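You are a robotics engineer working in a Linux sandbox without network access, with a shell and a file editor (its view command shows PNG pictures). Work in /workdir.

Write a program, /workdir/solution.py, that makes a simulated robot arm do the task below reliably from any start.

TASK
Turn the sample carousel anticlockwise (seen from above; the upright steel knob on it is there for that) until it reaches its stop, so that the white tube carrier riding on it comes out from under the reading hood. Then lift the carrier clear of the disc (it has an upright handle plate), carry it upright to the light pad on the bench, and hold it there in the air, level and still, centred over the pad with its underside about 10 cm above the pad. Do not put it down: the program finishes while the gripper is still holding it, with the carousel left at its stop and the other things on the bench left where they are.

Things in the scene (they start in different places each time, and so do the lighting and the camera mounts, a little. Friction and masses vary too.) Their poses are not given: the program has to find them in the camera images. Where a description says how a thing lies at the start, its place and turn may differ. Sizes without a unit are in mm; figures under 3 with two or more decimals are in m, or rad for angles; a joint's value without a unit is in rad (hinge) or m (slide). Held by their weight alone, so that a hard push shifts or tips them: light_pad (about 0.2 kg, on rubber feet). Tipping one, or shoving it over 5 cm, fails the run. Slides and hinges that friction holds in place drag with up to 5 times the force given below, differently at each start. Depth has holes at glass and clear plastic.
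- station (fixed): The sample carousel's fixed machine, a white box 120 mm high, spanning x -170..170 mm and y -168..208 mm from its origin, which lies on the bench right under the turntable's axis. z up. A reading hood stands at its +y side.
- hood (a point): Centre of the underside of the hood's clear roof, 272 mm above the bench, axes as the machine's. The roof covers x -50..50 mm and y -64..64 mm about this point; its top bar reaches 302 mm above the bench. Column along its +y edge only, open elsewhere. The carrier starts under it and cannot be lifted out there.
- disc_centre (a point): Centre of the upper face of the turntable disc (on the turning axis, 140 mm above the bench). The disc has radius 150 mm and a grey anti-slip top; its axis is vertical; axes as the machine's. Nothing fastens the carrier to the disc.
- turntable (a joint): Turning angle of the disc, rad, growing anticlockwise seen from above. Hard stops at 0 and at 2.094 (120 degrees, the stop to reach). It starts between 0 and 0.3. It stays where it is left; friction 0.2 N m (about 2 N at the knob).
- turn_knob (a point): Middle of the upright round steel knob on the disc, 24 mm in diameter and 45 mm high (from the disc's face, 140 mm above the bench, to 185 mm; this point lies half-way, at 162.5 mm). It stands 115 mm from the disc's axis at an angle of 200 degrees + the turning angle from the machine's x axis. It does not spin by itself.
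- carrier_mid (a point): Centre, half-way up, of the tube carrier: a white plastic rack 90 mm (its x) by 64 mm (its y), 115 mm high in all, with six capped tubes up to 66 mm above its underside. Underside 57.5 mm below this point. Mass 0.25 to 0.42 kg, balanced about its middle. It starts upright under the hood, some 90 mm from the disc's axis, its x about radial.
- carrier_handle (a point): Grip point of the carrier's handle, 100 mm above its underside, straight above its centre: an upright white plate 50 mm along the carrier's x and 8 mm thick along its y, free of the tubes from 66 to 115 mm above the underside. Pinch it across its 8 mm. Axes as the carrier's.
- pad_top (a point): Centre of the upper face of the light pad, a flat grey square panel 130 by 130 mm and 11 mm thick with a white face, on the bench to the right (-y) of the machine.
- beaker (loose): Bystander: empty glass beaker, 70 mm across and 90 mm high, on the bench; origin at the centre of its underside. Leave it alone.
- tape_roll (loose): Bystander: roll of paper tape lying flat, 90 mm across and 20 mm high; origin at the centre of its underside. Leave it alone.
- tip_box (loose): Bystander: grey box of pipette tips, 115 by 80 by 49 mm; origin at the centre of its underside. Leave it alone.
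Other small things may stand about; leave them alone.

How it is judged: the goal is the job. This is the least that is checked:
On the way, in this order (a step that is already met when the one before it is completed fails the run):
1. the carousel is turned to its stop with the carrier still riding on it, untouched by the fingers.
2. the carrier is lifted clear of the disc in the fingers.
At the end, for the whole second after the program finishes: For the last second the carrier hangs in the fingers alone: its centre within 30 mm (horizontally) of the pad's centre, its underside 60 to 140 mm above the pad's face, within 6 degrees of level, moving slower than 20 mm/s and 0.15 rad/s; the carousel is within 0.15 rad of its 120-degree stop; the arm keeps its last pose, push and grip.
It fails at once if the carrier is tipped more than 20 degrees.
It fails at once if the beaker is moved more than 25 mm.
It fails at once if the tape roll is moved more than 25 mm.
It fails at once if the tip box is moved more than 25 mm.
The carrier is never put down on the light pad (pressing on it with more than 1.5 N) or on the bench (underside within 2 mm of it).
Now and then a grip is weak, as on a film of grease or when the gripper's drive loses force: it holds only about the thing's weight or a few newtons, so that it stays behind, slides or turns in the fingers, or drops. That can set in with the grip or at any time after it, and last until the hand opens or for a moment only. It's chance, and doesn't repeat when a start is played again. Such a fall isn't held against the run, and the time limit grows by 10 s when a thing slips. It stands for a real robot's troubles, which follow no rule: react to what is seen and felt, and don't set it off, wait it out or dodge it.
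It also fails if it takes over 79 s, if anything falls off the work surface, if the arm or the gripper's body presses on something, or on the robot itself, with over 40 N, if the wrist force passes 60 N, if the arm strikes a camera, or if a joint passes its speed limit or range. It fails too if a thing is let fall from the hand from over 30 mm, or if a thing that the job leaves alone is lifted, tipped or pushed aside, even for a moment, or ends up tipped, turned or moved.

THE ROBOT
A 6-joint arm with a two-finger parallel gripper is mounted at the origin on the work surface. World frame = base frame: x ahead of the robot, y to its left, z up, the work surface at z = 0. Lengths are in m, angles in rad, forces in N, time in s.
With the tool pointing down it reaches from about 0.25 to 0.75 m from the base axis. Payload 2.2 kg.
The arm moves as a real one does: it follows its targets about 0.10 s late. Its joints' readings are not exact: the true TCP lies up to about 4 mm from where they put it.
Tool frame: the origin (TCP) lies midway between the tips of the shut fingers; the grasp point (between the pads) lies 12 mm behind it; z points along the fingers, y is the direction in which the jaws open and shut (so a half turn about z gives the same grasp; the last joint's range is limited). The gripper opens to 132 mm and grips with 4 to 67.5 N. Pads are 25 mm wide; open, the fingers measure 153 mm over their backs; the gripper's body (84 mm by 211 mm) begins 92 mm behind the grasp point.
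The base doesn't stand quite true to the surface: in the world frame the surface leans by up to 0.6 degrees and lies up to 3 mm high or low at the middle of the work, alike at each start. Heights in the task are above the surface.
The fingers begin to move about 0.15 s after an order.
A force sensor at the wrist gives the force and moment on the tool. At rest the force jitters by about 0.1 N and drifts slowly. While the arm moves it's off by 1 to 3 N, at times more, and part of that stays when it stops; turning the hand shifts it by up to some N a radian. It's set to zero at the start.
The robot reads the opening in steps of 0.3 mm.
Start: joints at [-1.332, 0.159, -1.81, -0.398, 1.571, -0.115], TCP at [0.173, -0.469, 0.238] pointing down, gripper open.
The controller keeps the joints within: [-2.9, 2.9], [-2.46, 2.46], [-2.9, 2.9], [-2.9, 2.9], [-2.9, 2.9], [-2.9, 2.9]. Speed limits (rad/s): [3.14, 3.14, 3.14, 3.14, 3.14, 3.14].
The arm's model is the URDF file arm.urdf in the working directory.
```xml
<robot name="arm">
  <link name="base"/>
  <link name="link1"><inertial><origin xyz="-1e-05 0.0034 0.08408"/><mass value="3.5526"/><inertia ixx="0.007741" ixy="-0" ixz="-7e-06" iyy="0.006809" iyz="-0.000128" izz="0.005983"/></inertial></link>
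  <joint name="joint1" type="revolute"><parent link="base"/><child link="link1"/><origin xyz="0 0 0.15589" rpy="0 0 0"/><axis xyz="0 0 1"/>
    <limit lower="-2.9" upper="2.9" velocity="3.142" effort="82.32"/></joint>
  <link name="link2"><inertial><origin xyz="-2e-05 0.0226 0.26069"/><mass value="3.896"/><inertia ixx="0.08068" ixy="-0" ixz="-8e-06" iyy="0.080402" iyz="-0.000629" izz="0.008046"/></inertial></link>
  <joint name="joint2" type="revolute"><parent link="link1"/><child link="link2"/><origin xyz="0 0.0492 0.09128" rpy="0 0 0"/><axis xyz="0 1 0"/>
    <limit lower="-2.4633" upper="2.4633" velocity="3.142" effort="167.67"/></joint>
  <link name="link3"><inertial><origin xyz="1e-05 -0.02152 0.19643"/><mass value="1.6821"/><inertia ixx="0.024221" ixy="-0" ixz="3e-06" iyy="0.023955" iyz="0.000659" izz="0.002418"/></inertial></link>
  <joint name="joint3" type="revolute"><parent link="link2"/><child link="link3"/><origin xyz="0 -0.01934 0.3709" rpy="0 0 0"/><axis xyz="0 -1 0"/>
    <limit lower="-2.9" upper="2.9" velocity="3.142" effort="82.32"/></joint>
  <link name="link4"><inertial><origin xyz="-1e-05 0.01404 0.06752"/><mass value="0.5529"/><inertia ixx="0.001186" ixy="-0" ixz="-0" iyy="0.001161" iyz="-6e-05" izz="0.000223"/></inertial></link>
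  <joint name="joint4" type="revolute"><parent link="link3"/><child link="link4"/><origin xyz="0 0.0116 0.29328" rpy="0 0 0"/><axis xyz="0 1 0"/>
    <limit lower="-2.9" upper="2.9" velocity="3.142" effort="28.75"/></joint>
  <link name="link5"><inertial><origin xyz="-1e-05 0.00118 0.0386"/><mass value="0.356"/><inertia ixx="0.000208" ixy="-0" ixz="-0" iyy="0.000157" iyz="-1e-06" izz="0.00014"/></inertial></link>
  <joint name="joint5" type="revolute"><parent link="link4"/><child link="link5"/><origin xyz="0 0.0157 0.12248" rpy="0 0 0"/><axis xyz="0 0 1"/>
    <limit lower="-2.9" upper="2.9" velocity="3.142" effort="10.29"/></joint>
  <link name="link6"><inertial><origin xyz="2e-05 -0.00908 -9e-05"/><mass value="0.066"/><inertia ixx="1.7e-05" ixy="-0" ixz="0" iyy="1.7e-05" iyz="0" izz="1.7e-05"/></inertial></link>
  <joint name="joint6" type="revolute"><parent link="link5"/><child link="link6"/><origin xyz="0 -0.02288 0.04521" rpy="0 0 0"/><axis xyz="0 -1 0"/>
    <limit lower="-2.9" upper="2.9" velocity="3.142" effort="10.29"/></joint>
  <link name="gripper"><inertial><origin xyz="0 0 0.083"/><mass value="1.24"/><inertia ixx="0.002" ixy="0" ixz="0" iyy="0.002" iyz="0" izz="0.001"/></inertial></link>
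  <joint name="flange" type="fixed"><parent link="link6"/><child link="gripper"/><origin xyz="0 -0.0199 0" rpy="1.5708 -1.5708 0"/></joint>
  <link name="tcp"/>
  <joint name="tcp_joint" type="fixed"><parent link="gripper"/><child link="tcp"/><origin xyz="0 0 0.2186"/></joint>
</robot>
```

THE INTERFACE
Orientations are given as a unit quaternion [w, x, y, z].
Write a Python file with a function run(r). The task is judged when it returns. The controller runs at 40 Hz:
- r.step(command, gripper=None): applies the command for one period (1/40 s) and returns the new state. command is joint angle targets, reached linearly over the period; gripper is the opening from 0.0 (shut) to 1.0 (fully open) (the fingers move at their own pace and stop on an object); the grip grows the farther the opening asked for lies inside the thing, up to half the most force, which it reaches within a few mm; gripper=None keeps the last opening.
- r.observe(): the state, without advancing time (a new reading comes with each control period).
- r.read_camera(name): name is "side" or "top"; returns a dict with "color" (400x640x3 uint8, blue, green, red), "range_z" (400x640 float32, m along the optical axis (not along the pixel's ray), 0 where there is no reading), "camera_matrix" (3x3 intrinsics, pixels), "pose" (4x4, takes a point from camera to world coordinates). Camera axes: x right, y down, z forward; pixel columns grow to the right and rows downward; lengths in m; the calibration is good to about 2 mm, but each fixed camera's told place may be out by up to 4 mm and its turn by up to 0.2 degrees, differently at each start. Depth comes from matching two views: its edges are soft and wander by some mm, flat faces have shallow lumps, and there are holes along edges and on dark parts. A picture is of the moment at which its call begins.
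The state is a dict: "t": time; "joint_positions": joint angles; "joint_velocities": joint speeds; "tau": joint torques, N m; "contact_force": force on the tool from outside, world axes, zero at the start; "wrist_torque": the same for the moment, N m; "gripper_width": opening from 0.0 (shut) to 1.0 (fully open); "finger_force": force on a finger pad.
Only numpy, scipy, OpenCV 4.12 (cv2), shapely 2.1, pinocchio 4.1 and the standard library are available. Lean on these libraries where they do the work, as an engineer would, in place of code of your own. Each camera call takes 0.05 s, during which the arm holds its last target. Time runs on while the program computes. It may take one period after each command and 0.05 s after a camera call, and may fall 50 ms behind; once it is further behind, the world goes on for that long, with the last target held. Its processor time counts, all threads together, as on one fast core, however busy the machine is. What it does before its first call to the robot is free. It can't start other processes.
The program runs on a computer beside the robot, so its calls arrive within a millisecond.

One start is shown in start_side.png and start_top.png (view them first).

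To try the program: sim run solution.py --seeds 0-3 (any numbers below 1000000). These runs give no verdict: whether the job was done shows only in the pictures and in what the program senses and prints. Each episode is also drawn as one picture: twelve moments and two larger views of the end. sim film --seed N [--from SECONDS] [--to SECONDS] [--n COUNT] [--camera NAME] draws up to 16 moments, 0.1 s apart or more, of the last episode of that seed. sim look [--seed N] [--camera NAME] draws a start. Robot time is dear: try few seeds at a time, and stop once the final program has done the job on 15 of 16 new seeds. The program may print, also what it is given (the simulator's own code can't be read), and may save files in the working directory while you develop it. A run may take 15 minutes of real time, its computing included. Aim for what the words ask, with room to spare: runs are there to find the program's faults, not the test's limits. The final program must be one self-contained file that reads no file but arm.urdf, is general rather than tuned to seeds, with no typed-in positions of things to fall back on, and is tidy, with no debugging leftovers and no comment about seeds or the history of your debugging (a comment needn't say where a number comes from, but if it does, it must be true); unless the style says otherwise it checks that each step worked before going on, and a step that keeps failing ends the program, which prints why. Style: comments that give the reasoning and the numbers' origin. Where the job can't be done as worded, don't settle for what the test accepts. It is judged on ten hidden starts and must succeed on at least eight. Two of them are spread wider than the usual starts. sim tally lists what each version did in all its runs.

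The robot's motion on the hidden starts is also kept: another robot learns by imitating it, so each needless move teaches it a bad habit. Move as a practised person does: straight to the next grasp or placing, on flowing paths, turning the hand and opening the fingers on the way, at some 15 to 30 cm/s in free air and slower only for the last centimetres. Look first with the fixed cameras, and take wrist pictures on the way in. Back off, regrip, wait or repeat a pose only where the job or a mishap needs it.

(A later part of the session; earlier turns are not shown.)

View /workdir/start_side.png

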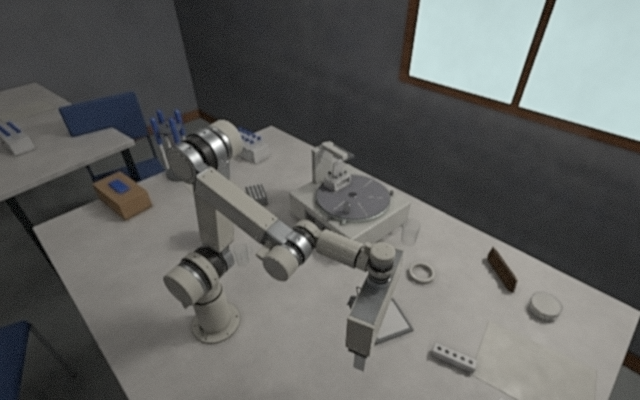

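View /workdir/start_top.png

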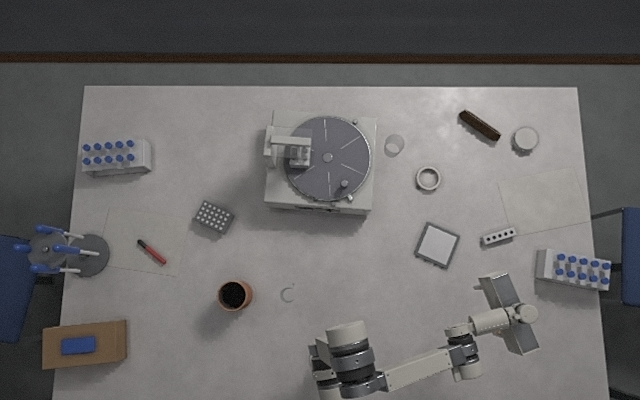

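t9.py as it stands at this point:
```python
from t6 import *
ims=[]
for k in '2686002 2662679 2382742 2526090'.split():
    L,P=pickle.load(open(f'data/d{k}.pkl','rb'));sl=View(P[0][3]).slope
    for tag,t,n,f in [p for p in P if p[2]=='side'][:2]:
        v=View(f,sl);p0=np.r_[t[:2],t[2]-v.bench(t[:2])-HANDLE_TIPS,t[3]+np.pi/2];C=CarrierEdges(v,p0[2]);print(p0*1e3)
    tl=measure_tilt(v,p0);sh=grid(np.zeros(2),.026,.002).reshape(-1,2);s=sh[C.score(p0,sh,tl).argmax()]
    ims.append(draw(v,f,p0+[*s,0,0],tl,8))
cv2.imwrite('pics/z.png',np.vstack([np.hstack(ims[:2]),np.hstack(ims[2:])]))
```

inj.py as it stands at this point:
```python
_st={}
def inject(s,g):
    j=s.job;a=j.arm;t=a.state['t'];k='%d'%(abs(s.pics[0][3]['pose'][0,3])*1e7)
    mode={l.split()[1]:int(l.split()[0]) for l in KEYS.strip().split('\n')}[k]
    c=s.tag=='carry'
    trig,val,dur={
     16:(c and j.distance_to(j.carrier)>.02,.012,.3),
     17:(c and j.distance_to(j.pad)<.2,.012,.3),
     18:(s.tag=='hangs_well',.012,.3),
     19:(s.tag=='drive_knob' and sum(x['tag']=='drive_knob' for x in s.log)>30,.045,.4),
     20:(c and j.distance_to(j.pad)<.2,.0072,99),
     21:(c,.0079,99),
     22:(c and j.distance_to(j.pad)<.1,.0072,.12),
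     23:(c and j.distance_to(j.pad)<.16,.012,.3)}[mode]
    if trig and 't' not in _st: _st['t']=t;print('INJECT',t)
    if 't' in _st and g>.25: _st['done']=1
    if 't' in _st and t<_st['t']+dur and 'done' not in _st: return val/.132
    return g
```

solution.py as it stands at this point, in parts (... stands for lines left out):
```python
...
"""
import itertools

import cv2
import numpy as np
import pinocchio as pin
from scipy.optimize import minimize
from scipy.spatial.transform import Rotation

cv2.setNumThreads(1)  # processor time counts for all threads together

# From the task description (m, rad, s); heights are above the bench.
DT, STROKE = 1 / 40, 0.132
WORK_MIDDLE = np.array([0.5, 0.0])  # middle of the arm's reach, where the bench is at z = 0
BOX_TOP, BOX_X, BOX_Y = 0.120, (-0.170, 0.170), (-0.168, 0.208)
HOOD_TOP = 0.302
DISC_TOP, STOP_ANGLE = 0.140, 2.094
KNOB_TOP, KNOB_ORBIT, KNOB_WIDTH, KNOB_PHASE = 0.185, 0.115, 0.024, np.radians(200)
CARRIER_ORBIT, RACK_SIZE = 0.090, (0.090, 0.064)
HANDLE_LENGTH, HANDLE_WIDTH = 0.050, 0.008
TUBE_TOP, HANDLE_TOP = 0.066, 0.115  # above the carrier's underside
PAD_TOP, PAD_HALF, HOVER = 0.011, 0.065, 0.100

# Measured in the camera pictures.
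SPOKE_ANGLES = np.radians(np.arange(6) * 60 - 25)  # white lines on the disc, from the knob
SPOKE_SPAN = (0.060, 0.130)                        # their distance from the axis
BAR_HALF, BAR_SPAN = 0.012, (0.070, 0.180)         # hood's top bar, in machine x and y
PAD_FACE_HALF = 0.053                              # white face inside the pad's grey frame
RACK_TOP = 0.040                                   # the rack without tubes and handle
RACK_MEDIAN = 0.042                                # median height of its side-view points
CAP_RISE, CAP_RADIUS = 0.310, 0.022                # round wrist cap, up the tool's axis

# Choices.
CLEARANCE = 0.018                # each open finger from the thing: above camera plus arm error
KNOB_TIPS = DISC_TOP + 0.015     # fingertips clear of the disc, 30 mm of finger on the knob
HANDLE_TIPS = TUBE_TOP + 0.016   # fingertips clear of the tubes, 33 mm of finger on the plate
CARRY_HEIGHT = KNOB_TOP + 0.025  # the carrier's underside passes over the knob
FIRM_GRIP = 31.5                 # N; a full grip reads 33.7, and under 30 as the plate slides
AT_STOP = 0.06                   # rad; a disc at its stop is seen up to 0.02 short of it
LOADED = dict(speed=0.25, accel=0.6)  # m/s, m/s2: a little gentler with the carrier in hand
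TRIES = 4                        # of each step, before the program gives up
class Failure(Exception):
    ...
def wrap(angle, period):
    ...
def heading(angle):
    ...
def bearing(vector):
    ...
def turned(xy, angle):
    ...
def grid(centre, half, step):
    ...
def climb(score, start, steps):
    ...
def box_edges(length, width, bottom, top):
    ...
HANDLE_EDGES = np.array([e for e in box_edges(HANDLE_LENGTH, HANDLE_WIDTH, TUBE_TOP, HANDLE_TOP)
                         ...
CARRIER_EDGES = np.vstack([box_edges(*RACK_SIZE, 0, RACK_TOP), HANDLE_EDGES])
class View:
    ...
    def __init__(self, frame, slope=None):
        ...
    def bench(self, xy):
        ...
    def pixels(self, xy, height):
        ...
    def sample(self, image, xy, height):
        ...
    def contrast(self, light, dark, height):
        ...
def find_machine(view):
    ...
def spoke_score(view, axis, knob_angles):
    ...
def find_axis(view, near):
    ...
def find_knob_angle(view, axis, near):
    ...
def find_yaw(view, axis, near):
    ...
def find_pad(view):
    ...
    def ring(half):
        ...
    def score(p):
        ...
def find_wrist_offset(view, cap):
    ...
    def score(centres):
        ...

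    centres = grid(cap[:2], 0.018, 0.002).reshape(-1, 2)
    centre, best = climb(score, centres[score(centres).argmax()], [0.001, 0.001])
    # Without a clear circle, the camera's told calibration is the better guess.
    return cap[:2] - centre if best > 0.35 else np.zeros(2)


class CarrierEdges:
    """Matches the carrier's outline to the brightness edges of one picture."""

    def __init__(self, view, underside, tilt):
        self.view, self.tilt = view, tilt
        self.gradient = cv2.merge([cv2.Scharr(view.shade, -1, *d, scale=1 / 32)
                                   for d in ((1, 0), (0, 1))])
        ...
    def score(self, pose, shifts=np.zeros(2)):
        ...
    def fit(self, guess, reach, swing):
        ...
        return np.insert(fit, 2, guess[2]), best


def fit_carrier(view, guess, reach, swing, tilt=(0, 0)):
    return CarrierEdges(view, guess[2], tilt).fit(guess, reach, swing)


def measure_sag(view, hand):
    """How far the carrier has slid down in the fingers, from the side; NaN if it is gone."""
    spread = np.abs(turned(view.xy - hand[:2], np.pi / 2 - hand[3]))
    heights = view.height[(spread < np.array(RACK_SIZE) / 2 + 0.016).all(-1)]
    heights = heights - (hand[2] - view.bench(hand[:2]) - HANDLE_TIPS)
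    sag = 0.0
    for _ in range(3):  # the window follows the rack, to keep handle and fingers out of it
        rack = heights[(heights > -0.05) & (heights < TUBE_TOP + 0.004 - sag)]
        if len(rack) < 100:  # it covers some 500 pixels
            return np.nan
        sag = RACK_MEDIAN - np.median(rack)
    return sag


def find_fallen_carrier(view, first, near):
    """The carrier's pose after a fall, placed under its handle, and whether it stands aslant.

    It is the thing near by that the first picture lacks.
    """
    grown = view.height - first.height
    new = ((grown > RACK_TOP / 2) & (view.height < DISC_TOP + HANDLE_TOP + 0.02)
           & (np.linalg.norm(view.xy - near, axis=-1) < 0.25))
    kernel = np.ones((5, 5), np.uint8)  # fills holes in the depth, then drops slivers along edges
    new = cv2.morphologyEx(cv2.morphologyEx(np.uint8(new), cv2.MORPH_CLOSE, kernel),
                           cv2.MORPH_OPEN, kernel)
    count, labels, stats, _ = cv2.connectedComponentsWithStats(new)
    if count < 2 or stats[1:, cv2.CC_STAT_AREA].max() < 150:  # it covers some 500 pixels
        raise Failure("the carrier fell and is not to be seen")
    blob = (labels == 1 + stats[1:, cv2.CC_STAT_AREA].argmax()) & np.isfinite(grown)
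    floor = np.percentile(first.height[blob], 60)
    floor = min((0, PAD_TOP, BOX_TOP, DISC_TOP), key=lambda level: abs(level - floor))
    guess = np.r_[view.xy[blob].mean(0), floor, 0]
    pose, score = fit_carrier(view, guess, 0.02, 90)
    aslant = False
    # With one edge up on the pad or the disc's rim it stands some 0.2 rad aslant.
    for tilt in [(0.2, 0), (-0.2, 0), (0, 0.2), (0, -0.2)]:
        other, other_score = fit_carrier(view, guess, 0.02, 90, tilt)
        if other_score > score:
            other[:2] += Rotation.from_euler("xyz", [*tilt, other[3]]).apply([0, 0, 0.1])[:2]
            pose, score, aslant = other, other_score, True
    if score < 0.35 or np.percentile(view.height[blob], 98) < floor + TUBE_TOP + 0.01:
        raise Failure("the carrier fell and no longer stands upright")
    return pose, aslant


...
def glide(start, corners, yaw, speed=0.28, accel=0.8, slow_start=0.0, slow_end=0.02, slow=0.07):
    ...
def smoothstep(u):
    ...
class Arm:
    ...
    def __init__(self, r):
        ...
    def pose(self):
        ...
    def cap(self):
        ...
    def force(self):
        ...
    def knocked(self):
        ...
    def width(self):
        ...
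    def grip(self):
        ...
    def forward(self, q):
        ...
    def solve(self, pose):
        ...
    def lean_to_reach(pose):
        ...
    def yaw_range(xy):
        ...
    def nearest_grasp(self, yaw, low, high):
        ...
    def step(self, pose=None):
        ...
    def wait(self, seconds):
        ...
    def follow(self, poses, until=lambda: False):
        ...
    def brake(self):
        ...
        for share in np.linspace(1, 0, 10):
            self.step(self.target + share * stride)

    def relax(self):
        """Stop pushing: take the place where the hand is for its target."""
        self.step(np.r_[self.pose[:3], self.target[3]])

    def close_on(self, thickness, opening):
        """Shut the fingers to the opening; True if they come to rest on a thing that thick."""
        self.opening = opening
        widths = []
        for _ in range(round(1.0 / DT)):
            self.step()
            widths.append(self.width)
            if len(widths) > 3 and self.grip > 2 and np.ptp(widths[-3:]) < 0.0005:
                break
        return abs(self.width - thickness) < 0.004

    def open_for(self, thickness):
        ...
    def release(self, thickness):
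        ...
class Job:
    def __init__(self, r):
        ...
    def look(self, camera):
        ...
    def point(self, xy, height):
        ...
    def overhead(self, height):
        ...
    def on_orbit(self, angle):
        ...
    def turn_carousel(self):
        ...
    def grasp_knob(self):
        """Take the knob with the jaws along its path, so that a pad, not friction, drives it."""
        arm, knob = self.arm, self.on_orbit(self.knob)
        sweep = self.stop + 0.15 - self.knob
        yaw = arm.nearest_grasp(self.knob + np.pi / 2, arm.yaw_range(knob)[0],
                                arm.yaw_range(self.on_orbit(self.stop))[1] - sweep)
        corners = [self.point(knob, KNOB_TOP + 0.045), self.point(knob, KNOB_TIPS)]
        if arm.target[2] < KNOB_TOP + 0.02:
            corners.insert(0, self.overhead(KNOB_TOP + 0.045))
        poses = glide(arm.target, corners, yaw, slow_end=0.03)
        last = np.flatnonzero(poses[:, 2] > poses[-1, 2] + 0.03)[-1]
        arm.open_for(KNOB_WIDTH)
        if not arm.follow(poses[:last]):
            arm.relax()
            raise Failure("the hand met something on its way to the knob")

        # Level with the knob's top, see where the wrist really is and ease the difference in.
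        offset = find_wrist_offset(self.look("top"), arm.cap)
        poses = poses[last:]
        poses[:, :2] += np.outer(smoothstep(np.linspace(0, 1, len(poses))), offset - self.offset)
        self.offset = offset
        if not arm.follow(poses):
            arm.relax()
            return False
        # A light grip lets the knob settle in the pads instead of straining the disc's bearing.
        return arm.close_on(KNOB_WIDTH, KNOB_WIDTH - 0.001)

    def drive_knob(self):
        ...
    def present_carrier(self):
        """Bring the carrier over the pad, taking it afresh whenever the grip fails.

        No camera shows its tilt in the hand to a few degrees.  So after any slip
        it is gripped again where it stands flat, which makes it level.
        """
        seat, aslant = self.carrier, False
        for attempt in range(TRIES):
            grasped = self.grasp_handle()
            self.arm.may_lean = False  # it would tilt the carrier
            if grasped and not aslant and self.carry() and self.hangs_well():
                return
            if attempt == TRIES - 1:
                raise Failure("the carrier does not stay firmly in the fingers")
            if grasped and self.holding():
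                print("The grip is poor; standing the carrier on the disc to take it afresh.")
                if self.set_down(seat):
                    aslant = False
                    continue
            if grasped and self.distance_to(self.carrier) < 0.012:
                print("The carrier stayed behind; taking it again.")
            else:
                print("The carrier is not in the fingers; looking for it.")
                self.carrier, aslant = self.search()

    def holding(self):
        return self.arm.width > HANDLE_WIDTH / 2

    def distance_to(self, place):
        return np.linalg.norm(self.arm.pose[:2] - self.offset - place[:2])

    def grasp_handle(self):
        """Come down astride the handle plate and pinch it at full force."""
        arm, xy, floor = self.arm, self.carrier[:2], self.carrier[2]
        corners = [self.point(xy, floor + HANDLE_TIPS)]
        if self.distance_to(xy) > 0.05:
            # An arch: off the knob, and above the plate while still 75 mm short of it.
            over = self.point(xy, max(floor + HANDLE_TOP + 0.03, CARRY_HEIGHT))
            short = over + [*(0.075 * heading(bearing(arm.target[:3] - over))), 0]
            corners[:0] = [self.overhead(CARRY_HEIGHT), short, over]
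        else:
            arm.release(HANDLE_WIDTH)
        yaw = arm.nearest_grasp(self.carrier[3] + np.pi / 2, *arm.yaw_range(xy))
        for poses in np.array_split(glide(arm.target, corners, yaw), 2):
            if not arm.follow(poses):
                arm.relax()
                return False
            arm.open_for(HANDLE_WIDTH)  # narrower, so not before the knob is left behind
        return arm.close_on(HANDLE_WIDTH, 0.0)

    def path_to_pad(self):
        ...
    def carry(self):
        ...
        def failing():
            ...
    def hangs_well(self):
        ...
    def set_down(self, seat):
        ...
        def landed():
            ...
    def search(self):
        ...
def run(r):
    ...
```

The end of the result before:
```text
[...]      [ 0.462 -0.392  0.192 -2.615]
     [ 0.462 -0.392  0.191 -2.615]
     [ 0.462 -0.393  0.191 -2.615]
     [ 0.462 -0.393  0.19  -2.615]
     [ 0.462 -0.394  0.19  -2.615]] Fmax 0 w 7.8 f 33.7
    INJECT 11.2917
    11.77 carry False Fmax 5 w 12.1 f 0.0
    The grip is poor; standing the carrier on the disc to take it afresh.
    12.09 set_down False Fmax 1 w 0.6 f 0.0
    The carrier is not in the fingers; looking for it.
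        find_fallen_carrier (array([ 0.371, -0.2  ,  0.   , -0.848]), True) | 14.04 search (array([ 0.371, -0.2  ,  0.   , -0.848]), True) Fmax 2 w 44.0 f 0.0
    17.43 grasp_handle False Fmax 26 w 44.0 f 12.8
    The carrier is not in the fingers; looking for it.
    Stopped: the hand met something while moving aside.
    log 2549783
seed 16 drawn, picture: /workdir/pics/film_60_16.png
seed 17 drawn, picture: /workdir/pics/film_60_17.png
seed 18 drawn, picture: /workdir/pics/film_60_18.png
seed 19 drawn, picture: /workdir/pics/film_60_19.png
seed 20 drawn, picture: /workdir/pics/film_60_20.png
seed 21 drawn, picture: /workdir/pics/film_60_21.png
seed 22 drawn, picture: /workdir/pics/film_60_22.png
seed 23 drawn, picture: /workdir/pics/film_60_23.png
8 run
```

```bash
cd /workdir; sed -i "s/'holding',/'holding','path_to_pad',/" devtail.py; cat > t11.py <<'E'
from solution import *
import pickle,itertools,sys
K=dict(l.split() for l in open('keys.txt'));ims=[]
for i in sys.argv[1:]:
    L,P=pickle.load(open(f'data/d{K[i]}.pkl','rb'))
    print(i,[(t,round(g[-1]['t'],1),round(max(np.linalg.norm(x['contact_force']) for x in g))) for t,g in((t,list(g)) for t,g in itertools.groupby(L,lambda s:s['tag']))])
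    for tag,t,n,f in P:
        if tag!='search':continue
        v=View(f);near=[s for s in L if s['tag']=='search'][0]['pose'][:2];u,w=v.pixels(near,.08).astype(int);sl=np.s_[w-50:w+50,u-50:u+50]
        h=cv2.applyColorMap(np.clip(np.nan_to_num(v.height[sl])/.27*255,0,255).astype('u1'),cv2.COLORMAP_TURBO);h[np.isnan(v.height[sl])]=255
        ims.append(cv2.resize(np.hstack([f['color'][sl],h]),None,fx=4.5,fy=4.5,interpolation=cv2.INTER_CUBIC))
if len(ims)%2: ims.append(ims[0]*0)
cv2.imwrite('pics/z.png',np.vstack([np.hstack(ims[i:i+2]) for i in range(0,len(ims),2)]))
E
python3 t11.py 16 17 18 19 20 21 22 23; mkdir -p falls; for k in 2443336 2711340 2549783 $(awk '$1==18{print $2}' keys.txt); do cp data/d$k.pkl falls/; done
```

View /workdir/pics/z.png

```text
16 [('grasp_knob', 3.7, 9), ('drive_knob', 6.1, 19), ('turn_carousel', 6.4, 16), ('grasp_handle', 8.5, 3), ('carry', 9.7, 6), ('set_down', 10.0, 2), ('search', 11.8, 2)]
17 [('grasp_knob', 4.0, 4), ('drive_knob', 6.5, 12), ('turn_carousel', 6.7, 14), ('grasp_handle', 8.8, 4), ('carry', 10.8, 6), ('set_down', 11.1, 1), ('search', 12.8, 2), ('grasp_handle', 16.8, 3), ('set_down', 20.6, 6), ('grasp_handle', 21.4, 3), ('carry', 23.9, 6), ('hangs_well', 24.5, 4)]
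18 [('grasp_knob', 3.9, 6), ('drive_knob', 6.0, 14), ('turn_carousel', 6.2, 18), ('grasp_handle', 8.3, 2), ('carry', 10.8, 5), ('hangs_well', 11.4, 3), ('set_down', 11.7, 0), ('search', 13.6, 3), ('grasp_handle', 16.8, 20), ('search', 18.5, 6), ('grasp_handle', 21.6, 66), ('search', 21.7, 52)]
19 [('grasp_knob', 4.2, 6), ('drive_knob', 5.2, 16), ('turn_carousel', 5.3, 9), ('grasp_knob', 7.3, 15), ('drive_knob', 9.0, 19), ('turn_carousel', 9.3, 23), ('grasp_handle', 11.4, 2), ('carry', 14.5, 6), ('hangs_well', 15.1, 5)]
20 [('grasp_knob', 3.7, 8), ('drive_knob', 6.1, 17), ('turn_carousel', 6.3, 17), ('grasp_handle', 8.4, 3), ('carry', 10.2, 6), ('set_down', 13.1, 5), ('grasp_handle', 13.8, 4), ('carry', 16.2, 6), ('hangs_well', 16.8, 5)]
21 [('grasp_knob', 4.1, 3), ('drive_knob', 6.3, 14), ('turn_carousel', 6.5, 18), ('grasp_handle', 8.7, 3), ('carry', 8.9, 5), ('set_down', 9.6, 5), ('grasp_handle', 10.4, 5), ('carry', 12.9, 5), ('hangs_well', 13.5, 4)]
22 [('grasp_knob', 3.8, 7), ('drive_knob', 6.3, 13), ('turn_carousel', 6.5, 15), ('grasp_handle', 8.6, 3), ('carry', 11.4, 5), ('hangs_well', 11.9, 4)]
23 [('grasp_knob', 4.2, 7), ('drive_knob', 6.7, 23), ('turn_carousel', 6.9, 20), ('grasp_handle', 9.1, 3), ('carry', 11.8, 5), ('set_down', 12.1, 1), ('search', 14.0, 2), ('grasp_handle', 17.4, 26), ('search', 17.5, 28)]
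```

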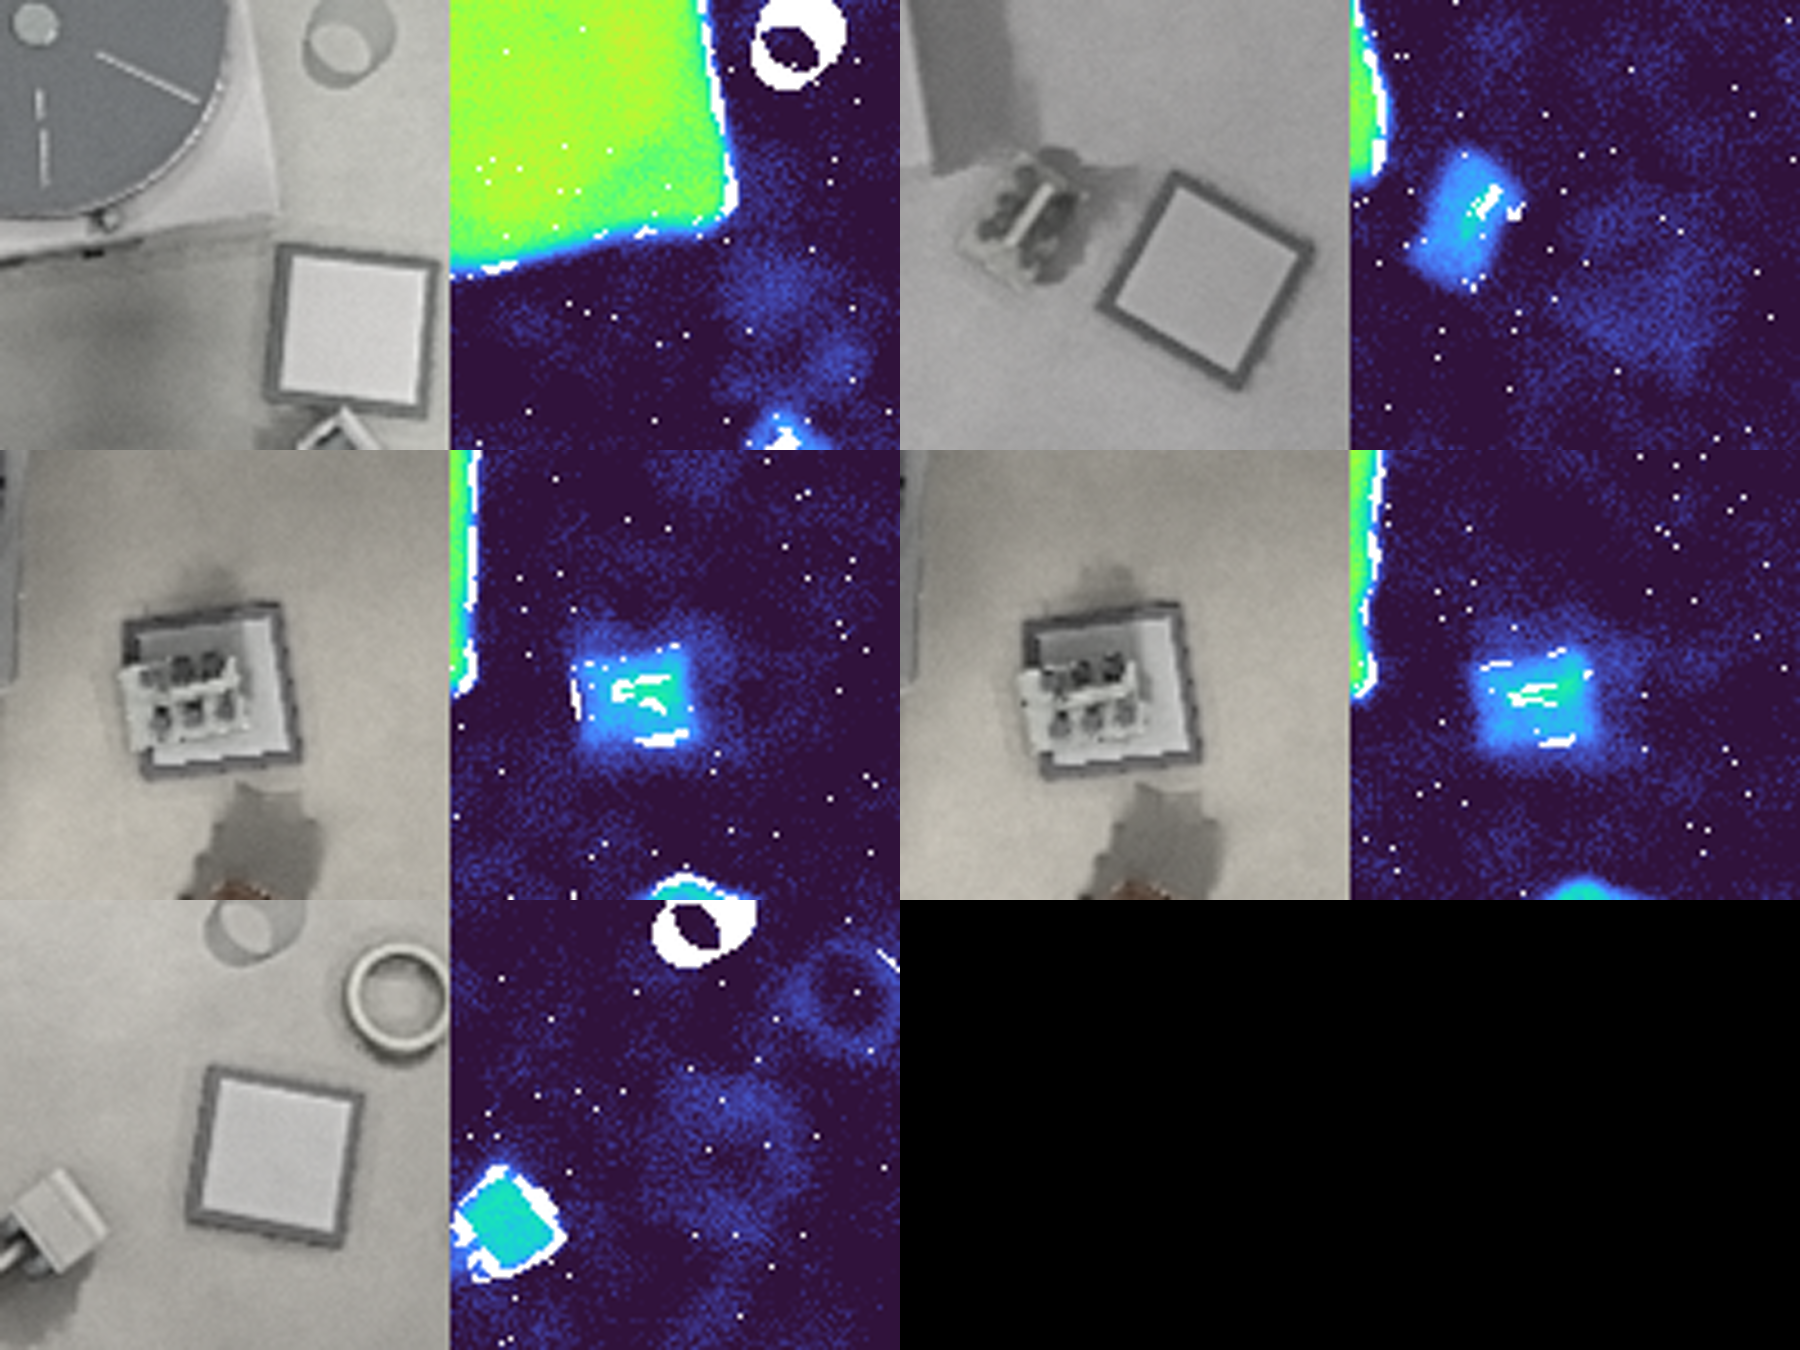

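```bash
cd /workdir; python3 - <<'E'
s=open('solution.py').read()
def rep(a,b):
    global s
    assert s.count(a)==1,(a,s.count(a));s=s.replace(a,b)
def cut(a,b,new):
    global s
    i=s.index(a);j=s.index(b,i);s=s[:i]+new+s[j:]
cut("class CarrierEdges","def measure_sag",'''def best_pose(score, guess, reach, swing):
    """The carrier pose within reach (m) and swing (degrees) of the guess that scores best.

    score(places, yaw) rates one place or a list of them.  Returns the pose and its score.
    """
    places = grid(guess[:2], reach, 0.002).reshape(-1, 2)
    yaws = guess[3] + np.radians(np.arange(-swing, swing + 1, 3))
    scores = np.array([score(places, yaw) for yaw in yaws])
    i, j = np.unravel_index(scores.argmax(), scores.shape)
    fit, best = climb(lambda p: score(p[:2], p[2]), np.r_[places[j], yaws[i]], [0.001, 0.001, 0.02])
    return np.insert(fit, 2, guess[2]), best


def fit_carrier(view, guess, reach, swing):
    """The carrier on the disc, and the share (0..1) of its outline that lies on edges."""
    gradient = cv2.merge([cv2.Scharr(view.shade, -1, *d, scale=1 / 32) for d in ((1, 0), (0, 1))])
    # What stands higher than the carrier is hood or arm: its edges must not count.
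    above = np.uint8(view.height > DISC_TOP + HANDLE_TOP + 0.025)
    gradient[cv2.dilate(above, np.ones((5, 5), np.uint8)) > 0] = 0
    u = np.linspace(0.05, 0.95, 10)[:, None]

    def score(places, yaw):
        edges = CARRIER_EDGES @ pin.utils.rotate("z", yaw).T
        edges = edges[(edges[:, 2:] @ (view.pose[:3, 3] - guess[:3])).max(1) > 0]  # facing us
        points = edges[:, None, 0] * (1 - u) + edges[:, None, 1] * u
        xy, height = points[..., :2], points[..., 2] + DISC_TOP
        uv = view.pixels(guess[:2] + xy, height)
        normal = turned(uv[:, -1] - uv[:, 0], np.pi / 2)
        length = np.linalg.norm(normal, axis=1) + 1e-6
        across = np.einsum("...epi,ei->...ep",
                           view.sample(gradient, places[..., None, None, :] + xy, height),
                           normal / length[:, None])
        # Either side of an edge may be the brighter, but it must be the same all along.
        return np.abs(np.tanh(across / 0.15).mean(-1)) @ length / length.sum()

    return best_pose(score, guess, reach, swing)


def fit_handle(view, guess):
    """The carrier by its white plate between six dark caps; on white its outline is lost."""
    plate = np.c_[np.tile(np.linspace(-0.022, 0.022, 9), 2), np.zeros(18)]
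    beside = plate + np.repeat([[0, -HANDLE_WIDTH], [0, HANDLE_WIDTH]], 9, axis=0)
    caps = (TUBES[:, None] + 0.004 * heading(np.radians([0, 120, 240]))).reshape(-1, 2)

    def score(places, yaw):
        light, flank, dark = (
            view.sample(view.shade, places[..., None, :] + turned(xy, yaw), guess[2] + height)
            for xy, height in ((plate, HANDLE_TOP), (beside, HANDLE_TOP), (caps, TUBE_TOP)))
        return np.tanh(np.array([light - flank, light - dark]) / 0.5).mean((0, -1))

    return best_pose(score, guess, 0.024, 90)


''')
rep("from scipy.spatial.transform import Rotation\n","")
rep("RACK_MEDIAN = ","TUBES = np.array([(x, y) for x in (-0.024, 0, 0.024) for y in (-0.018, 0.018)])\nRACK_MEDIAN = ")
cut('''    """The carrier's pose after a fall, placed''',"    grown =",'''    """Pose of the carrier after a fall: the thing near by that the first picture lacks."""\n''')
cut("    guess = np.r_[view.xy[blob]","\n\n# ----",'''    pose, score = fit_handle(view, np.r_[view.xy[blob].mean(0), floor, 0])
    if score < 0.5:
        raise Failure("the carrier fell and no longer stands upright")
    return pose
''')
rep('''                self.carrier, aslant = self.search()
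''','''                self.carrier = self.search()
                aslant = self.astride_a_rim()
''')
rep('''    def holding(self):''','''    def astride_a_rim(self):
        """Whether the fallen carrier may stand aslant, one edge up on the disc or the pad."""
        if self.carrier[2] >= BOX_TOP:
            return np.linalg.norm(self.carrier[:2] - self.axis) > DISC_RADIUS - 0.01
        # 0.14 m is corner to corner; with its middle over the pad it stands flat on that.
        return PAD_HALF - 0.01 < np.linalg.norm(self.carrier[:2] - self.pad) < 0.14

    def holding(self):''')
rep("DISC_TOP, STOP_ANGLE = 0.140, 2.094","DISC_TOP, DISC_RADIUS, STOP_ANGLE = 0.140, 0.150, 2.094")
rep('''    def close_on(''','''    def reach(self, poses):
        """Follow poses with open fingers; if a tip lands on something, lift off it and say False."""
        if self.follow(poses, until=lambda: self.force[2] > 8):  # N; beyond the sensor's error
            return True
        self.relax()
        for _ in range(8):
            self.step(self.target + [0, 0, 0.002, 0])
        return False

    def close_on(''')
rep('''        if not arm.follow(poses):
            arm.relax()
            return False
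        # A light''','''        if not arm.reach(poses):
            return False
        # A light''')
rep('''        for poses in np.array_split(glide(arm.target, corners, yaw), 2):
            if not arm.follow(poses):
                arm.relax()
''','''        # After a fall its pose is less sure, so the fingers feel their way past the plate.
        approach = dict(slow_end=0.045, slow=0.04) if fallen else {}
        for poses in np.array_split(glide(arm.target, corners, yaw, **approach), 2):
            if not arm.reach(poses):
''')
rep("def grasp_handle(self):","def grasp_handle(self, fallen):")
rep("self.grasp_handle()","self.grasp_handle(fallen)")
rep("seat, aslant = self.carrier, False","seat, fallen = self.carrier, False")
rep("grasped and not aslant and","grasped and not self.astride_a_rim() and")
rep("                    aslant = False\n","                    fallen = False\n")
rep('''                self.carrier = self.search()
                aslant = self.astride_a_rim()
''','''                self.carrier, fallen = self.search(), True
''')
open('solution.py','w').write(s)
E
cat > t12.py <<'E'
from solution import *
import solution as S,pickle,glob
np.set_printoptions(precision=1,suppress=True)
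ims=[];fh=S.fit_handle
def g(v,gs):
    p,s=fh(v,gs);print(p*1e3,round(s,2));u,w=v.pixels(gs[:2],gs[2]+.05).astype(int)
    im=cv2.resize(f['color'][w-25:w+25,u-25:u+25],None,fx=7,fy=7,interpolation=cv2.INTER_CUBIC)
    for xy,h in((TUBES,.066),([[-.025,0],[.025,0]],.115)):
        for q in (v.pixels(p[:2]+turned(xy,p[3]),p[2]+h)-[u-25,w-25]+.5)*7: cv2.circle(im,tuple(q.astype(int).tolist()),3,(0,0,255),-1)
    ims.append(im);return p,s
S.fit_handle=g
for fn in sorted(glob.glob('falls/*')):
    L,P=pickle.load(open(fn,'rb'));v0=View(P[0][3])
    for tag,t,n,f in P:
        if tag=='search':
            try: find_fallen_carrier(View(f,v0.slope),v0,[s for s in L if s['tag']=='search'][0]['pose'][:2])
            except Failure as e: print(e)
for k in '2426685 2559293 2303175 2399976 2526090'.split():
    L,P=pickle.load(open(f'data/d{k}.pkl','rb'));f=P[2][3];v=View(f);t=[s for s in L if s['tag']=='grasp_handle'][-1]['pose'];gs=np.r_[t[:2],.14,t[3]+np.pi/2]
    print('   diff',(g(v,gs)[0]-fit_carrier(v,gs,.014,9)[0])*1e3)
cv2.imwrite('pics/z.png',np.vstack([np.hstack(ims[:5]),np.hstack(ims[-5:])]))
E
python3 t12.py
```

View /workdir/pics/z.png

```text
[ 286.  -237.6    0.   611.7] 0.69
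[  407.4  -219.3    11.  -1307.9] 0.8
[  405.1  -222.6    11.  -1319.1] 0.75
[ 375.6 -192.2    0.   635.9] 0.44
the carrier fell and no longer stands upright
[ 378.8  -95.9    0.  -598.3] 0.86
[ 561.9   95.7  140.  1513.3] 0.88
   diff [-1.4 -0.4  0.  13.4]
[ 505.     3.9  140.  1804. ] 0.83
   diff [-0.9 -1.   0.  25.4]
[ 490.9  119.9  140.  1658.6] 0.87
   diff [ -1.2  -0.8   0.  -36.8]
[ 446.5   58.2  140.  1455.3] 0.63
   diff [-4.3  0.2  0.  43.2]
[ 528.7   74.   140.  1427.3] 0.88
   diff [ -1.3   0.3   0.  -13.7]
```

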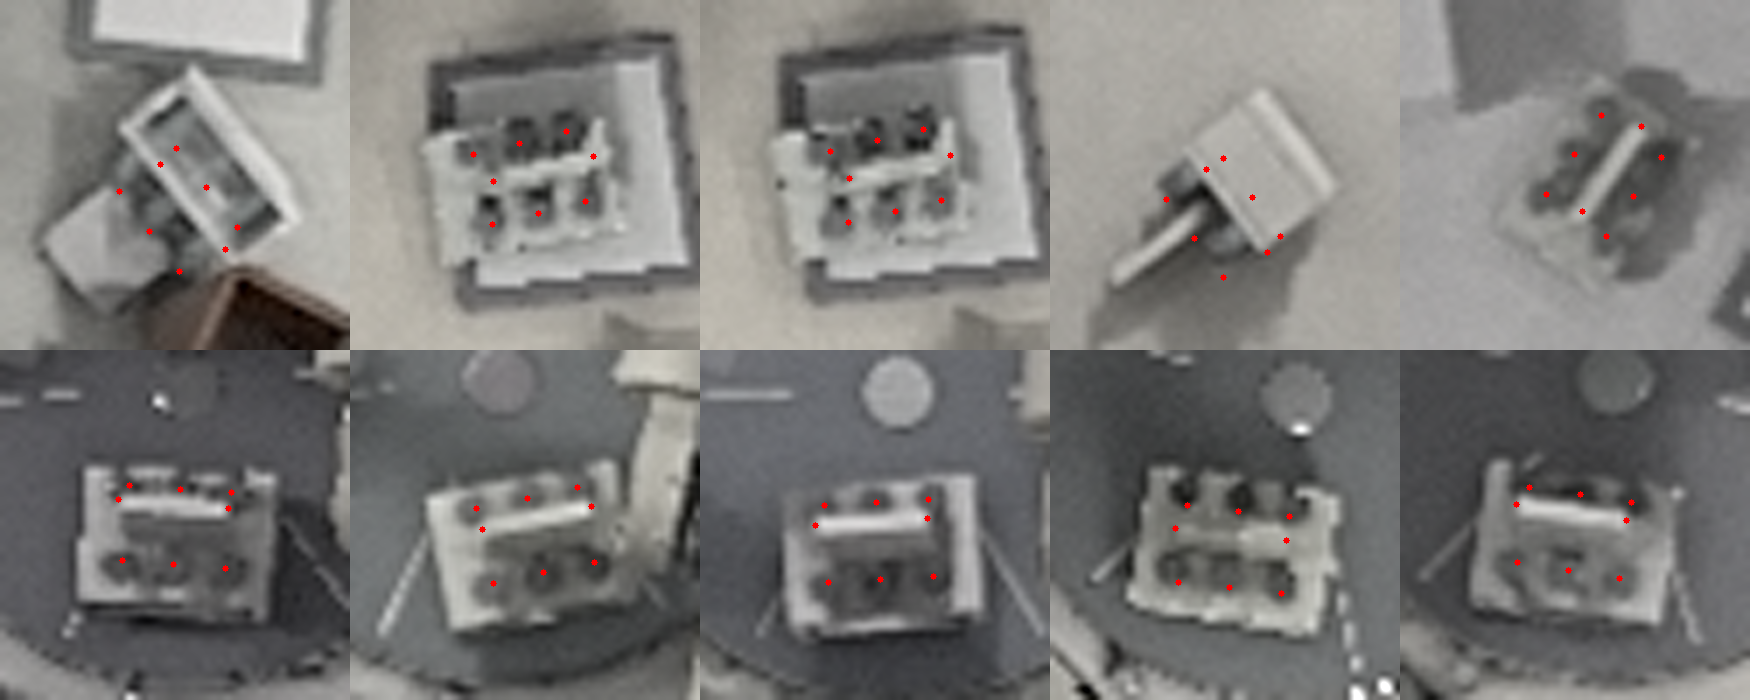

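```bash
cd /workdir; python3 - <<'E'
s=open('solution.py').read()
a='''    if score < 0.5:
'''
assert s.count(a)==1
s=s.replace(a,'''    # Upright it scores 0.6 to 0.9 and is 64 mm across the plate; on its side, 115 mm.
    across = np.ptp(np.percentile(turned(view.xy[blob], -pose[3])[:, 1], [2, 98]))
    if score < 0.5 or across > 0.09:
''')
open('solution.py','w').write(s)
E
sed 's/^    if score < 0.5 or/    print("across",across)\n&/' solution.py > soltmp.py; sed 's/solution/soltmp/' t12.py > t13.py; python3 t13.py | grep -v diff | head -12
sed -i 's/16:(c and j.distance_to(j.carrier)>.02/16:(c and a.pose[2]>.245/' inj.py
(cat solution.py devtail.py; echo "KEYS='''"; cat keys.txt; echo "'''"; cat inj.py) > devinj.py; sim run devinj.py --seeds 16-18 | cut -c1-150
```

```text
[ 286.  -237.6    0.   611.7] 0.69
across 0.11066661417641027
the carrier fell and no longer stands upright
[  407.4  -219.3    11.  -1307.9] 0.8
across 0.07940884735535542
[  405.1  -222.6    11.  -1319.1] 0.75
across 0.0721666285928923
[ 375.6 -192.2    0.   635.9] 0.44
across 0.10023503652893173
the carrier fell and no longer stands upright
[ 378.8  -95.9    0.  -598.3] 0.86
across 0.06997213442723516
seed 16: ran (11.28 s, 0.26 s of it while the program computed)
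  peaks (forces smoothed over 0.04 s; joint_speed as a share of its limit): {'wrist_N': 38.03, 'joint_speed': 0.46}
  printed:
    3.68 grasp_knob True Fmax 9 w 23.3 f 7.0
    6.11 drive_knob 5.7764691605696346 Fmax 19 w 23.3 f 10.4
    6.33 turn_carousel None Fmax 19 w 34.7 f 0.0 left 0.011 sc 0.46 off [3.301 2.335] axis [ 0.648 -0.017] yaw 8 pad [ 0.422 -0.266]
    8.46 grasp_handle True Fmax 3 w 7.8 f 33.7
    8.46 astride_a_rim False Fmax 0 w 7.8 f 33.7
    INJECT 8.9083
    9.13 carry False Fmax 5 w 10.9 f 0.0
    The grip is poor; standing the carrier on the disc to take it afresh.
    9.71 set_down False Fmax 36 w 0.6 f 15.4
    The carrier is not in the fingers; looking for it.
    Stopped: the hand met something while moving aside.
    log 2443336
seed 17: ran (21.52 s, 0.3 s of it while the program computed)
  peaks (forces smoothed over 0.04 s; joint_speed as a share of its limit): {'wrist_N': 11.9, 'joint_speed': 0.5}
  printed:
    4.02 grasp_knob True Fmax 5 w 23.3 f 7.0
    6.47 drive_knob 5.813481383957134 Fmax 13 w 23.3 f 10.0
    6.69 turn_carousel None Fmax 13 w 34.7 f 0.0 left 0.012 sc 0.54 off [ 5.288 -6.402] axis [0.551 0.168] yaw 10 pad [ 0.336 -0.244]
    8.79 grasp_handle True Fmax 3 w 7.8 f 33.7
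    8.79 astride_a_rim False Fmax 0 w 7.8 f 33.7
    8.99 carry False Fmax 2 w 8.1 f 15.1
    The grip is poor; standing the carrier on the disc to take it afresh.
    9.47 set_down True Fmax 3 w 7.8 f 14.0
    10.24 grasp_handle True Fmax 4 w 7.8 f 33.8
    10.24 astride_a_rim False Fmax 0 w 7.8 f 33.8
    INJECT 11.7167
    12.19 carry False Fmax 6 w 10.1 f 0.0
    The grip is poor; standing the carrier on the disc to take it afresh.
    12.49 set_down False Fmax 2 w 0.6 f 0.0
    The carrier is not in the fingers; looking for it.
        find_fallen_carrier [ 374.8 -102.9    0.  -501. ] | 14.17 search [ 0.375 -0.103  0.    -0.501] Fmax 2 w 44.0 f 0.0
    17.73 grasp_handle True Fmax 5 w 7.8 f 33.7
    17.73 astride_a_rim False Fmax 0 w 7.8 f 33.7
    19.65 carry True Fmax 6 w 7.8 f 33.7
        measure_sag 1.8 |     measure_sag 1.1 | 20.23 hangs_well True Fmax 5 w 7.8 f 33.7
    Done: the carousel is at its stop and the carrier hangs over the pad.
    log 2711340
seed 18: ran (20.0 s, 0.33 s of it while the program computed)
  peaks (forces smoothed over 0.04 s; joint_speed as a share of its limit): {'wrist_N': 17.5, 'joint_speed': 0.48}
  printed:
    3.82 grasp_knob True Fmax 6 w 23.3 f 6.9
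    5.89 drive_knob 5.594575946223268 Fmax 15 w 23.3 f 9.8
    6.12 turn_carousel None Fmax 18 w 34.7 f 0.0 left 0.028 sc 0.69 off [ 1.556 -3.21 ] axis [0.582 0.075] yaw -0 pad [ 0.418 -0.249]
    8.27 grasp_handle True Fmax 3 w 7.8 f 33.7
    8.27 astride_a_rim False Fmax 0 w 7.8 f 33.7
    10.72 carry True Fmax 5 w 7.8 f 33.7
    INJECT 10.7167
        measure_sag 48.8 |     measure_sag 76.2 | 11.29 hangs_well False Fmax 3 w 6.2 f 0.0
    The grip is poor; standing the carrier on the disc to take it afresh.
    11.57 set_down False Fmax 0 w 0.6 f 0.0
    The carrier is not in the fingers; looking for it.
        find_fallen_carrier [  408.4  -220.6    11.  -1345.1] | 13.49 search [ 0.408 -0.221  0.011 -1.345] Fmax 2 w 44.0 f 0.0
    16.85 grasp_handle True Fmax 3 w 7.8 f 33.7
    16.85 astride_a_rim False Fmax 0 w 7.8 f 33.7
    18.12 carry True Fmax 5 w 7.8 f 33.7
        measure_sag 1.1 |     measure_sag 1.9 | 18.70 hangs_well True Fmax 3 w 7.8 f 33.7
    Done: the carousel is at its stop and the carrier hangs over the pad.
    log 2520536
seed 16 drawn, picture: /workdir/pics/film_63_16.png
seed 17 drawn, picture: /workdir/pics/film_63_17.png
seed 18 drawn, picture: /workdir/pics/film_63_18.png
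3 run
```

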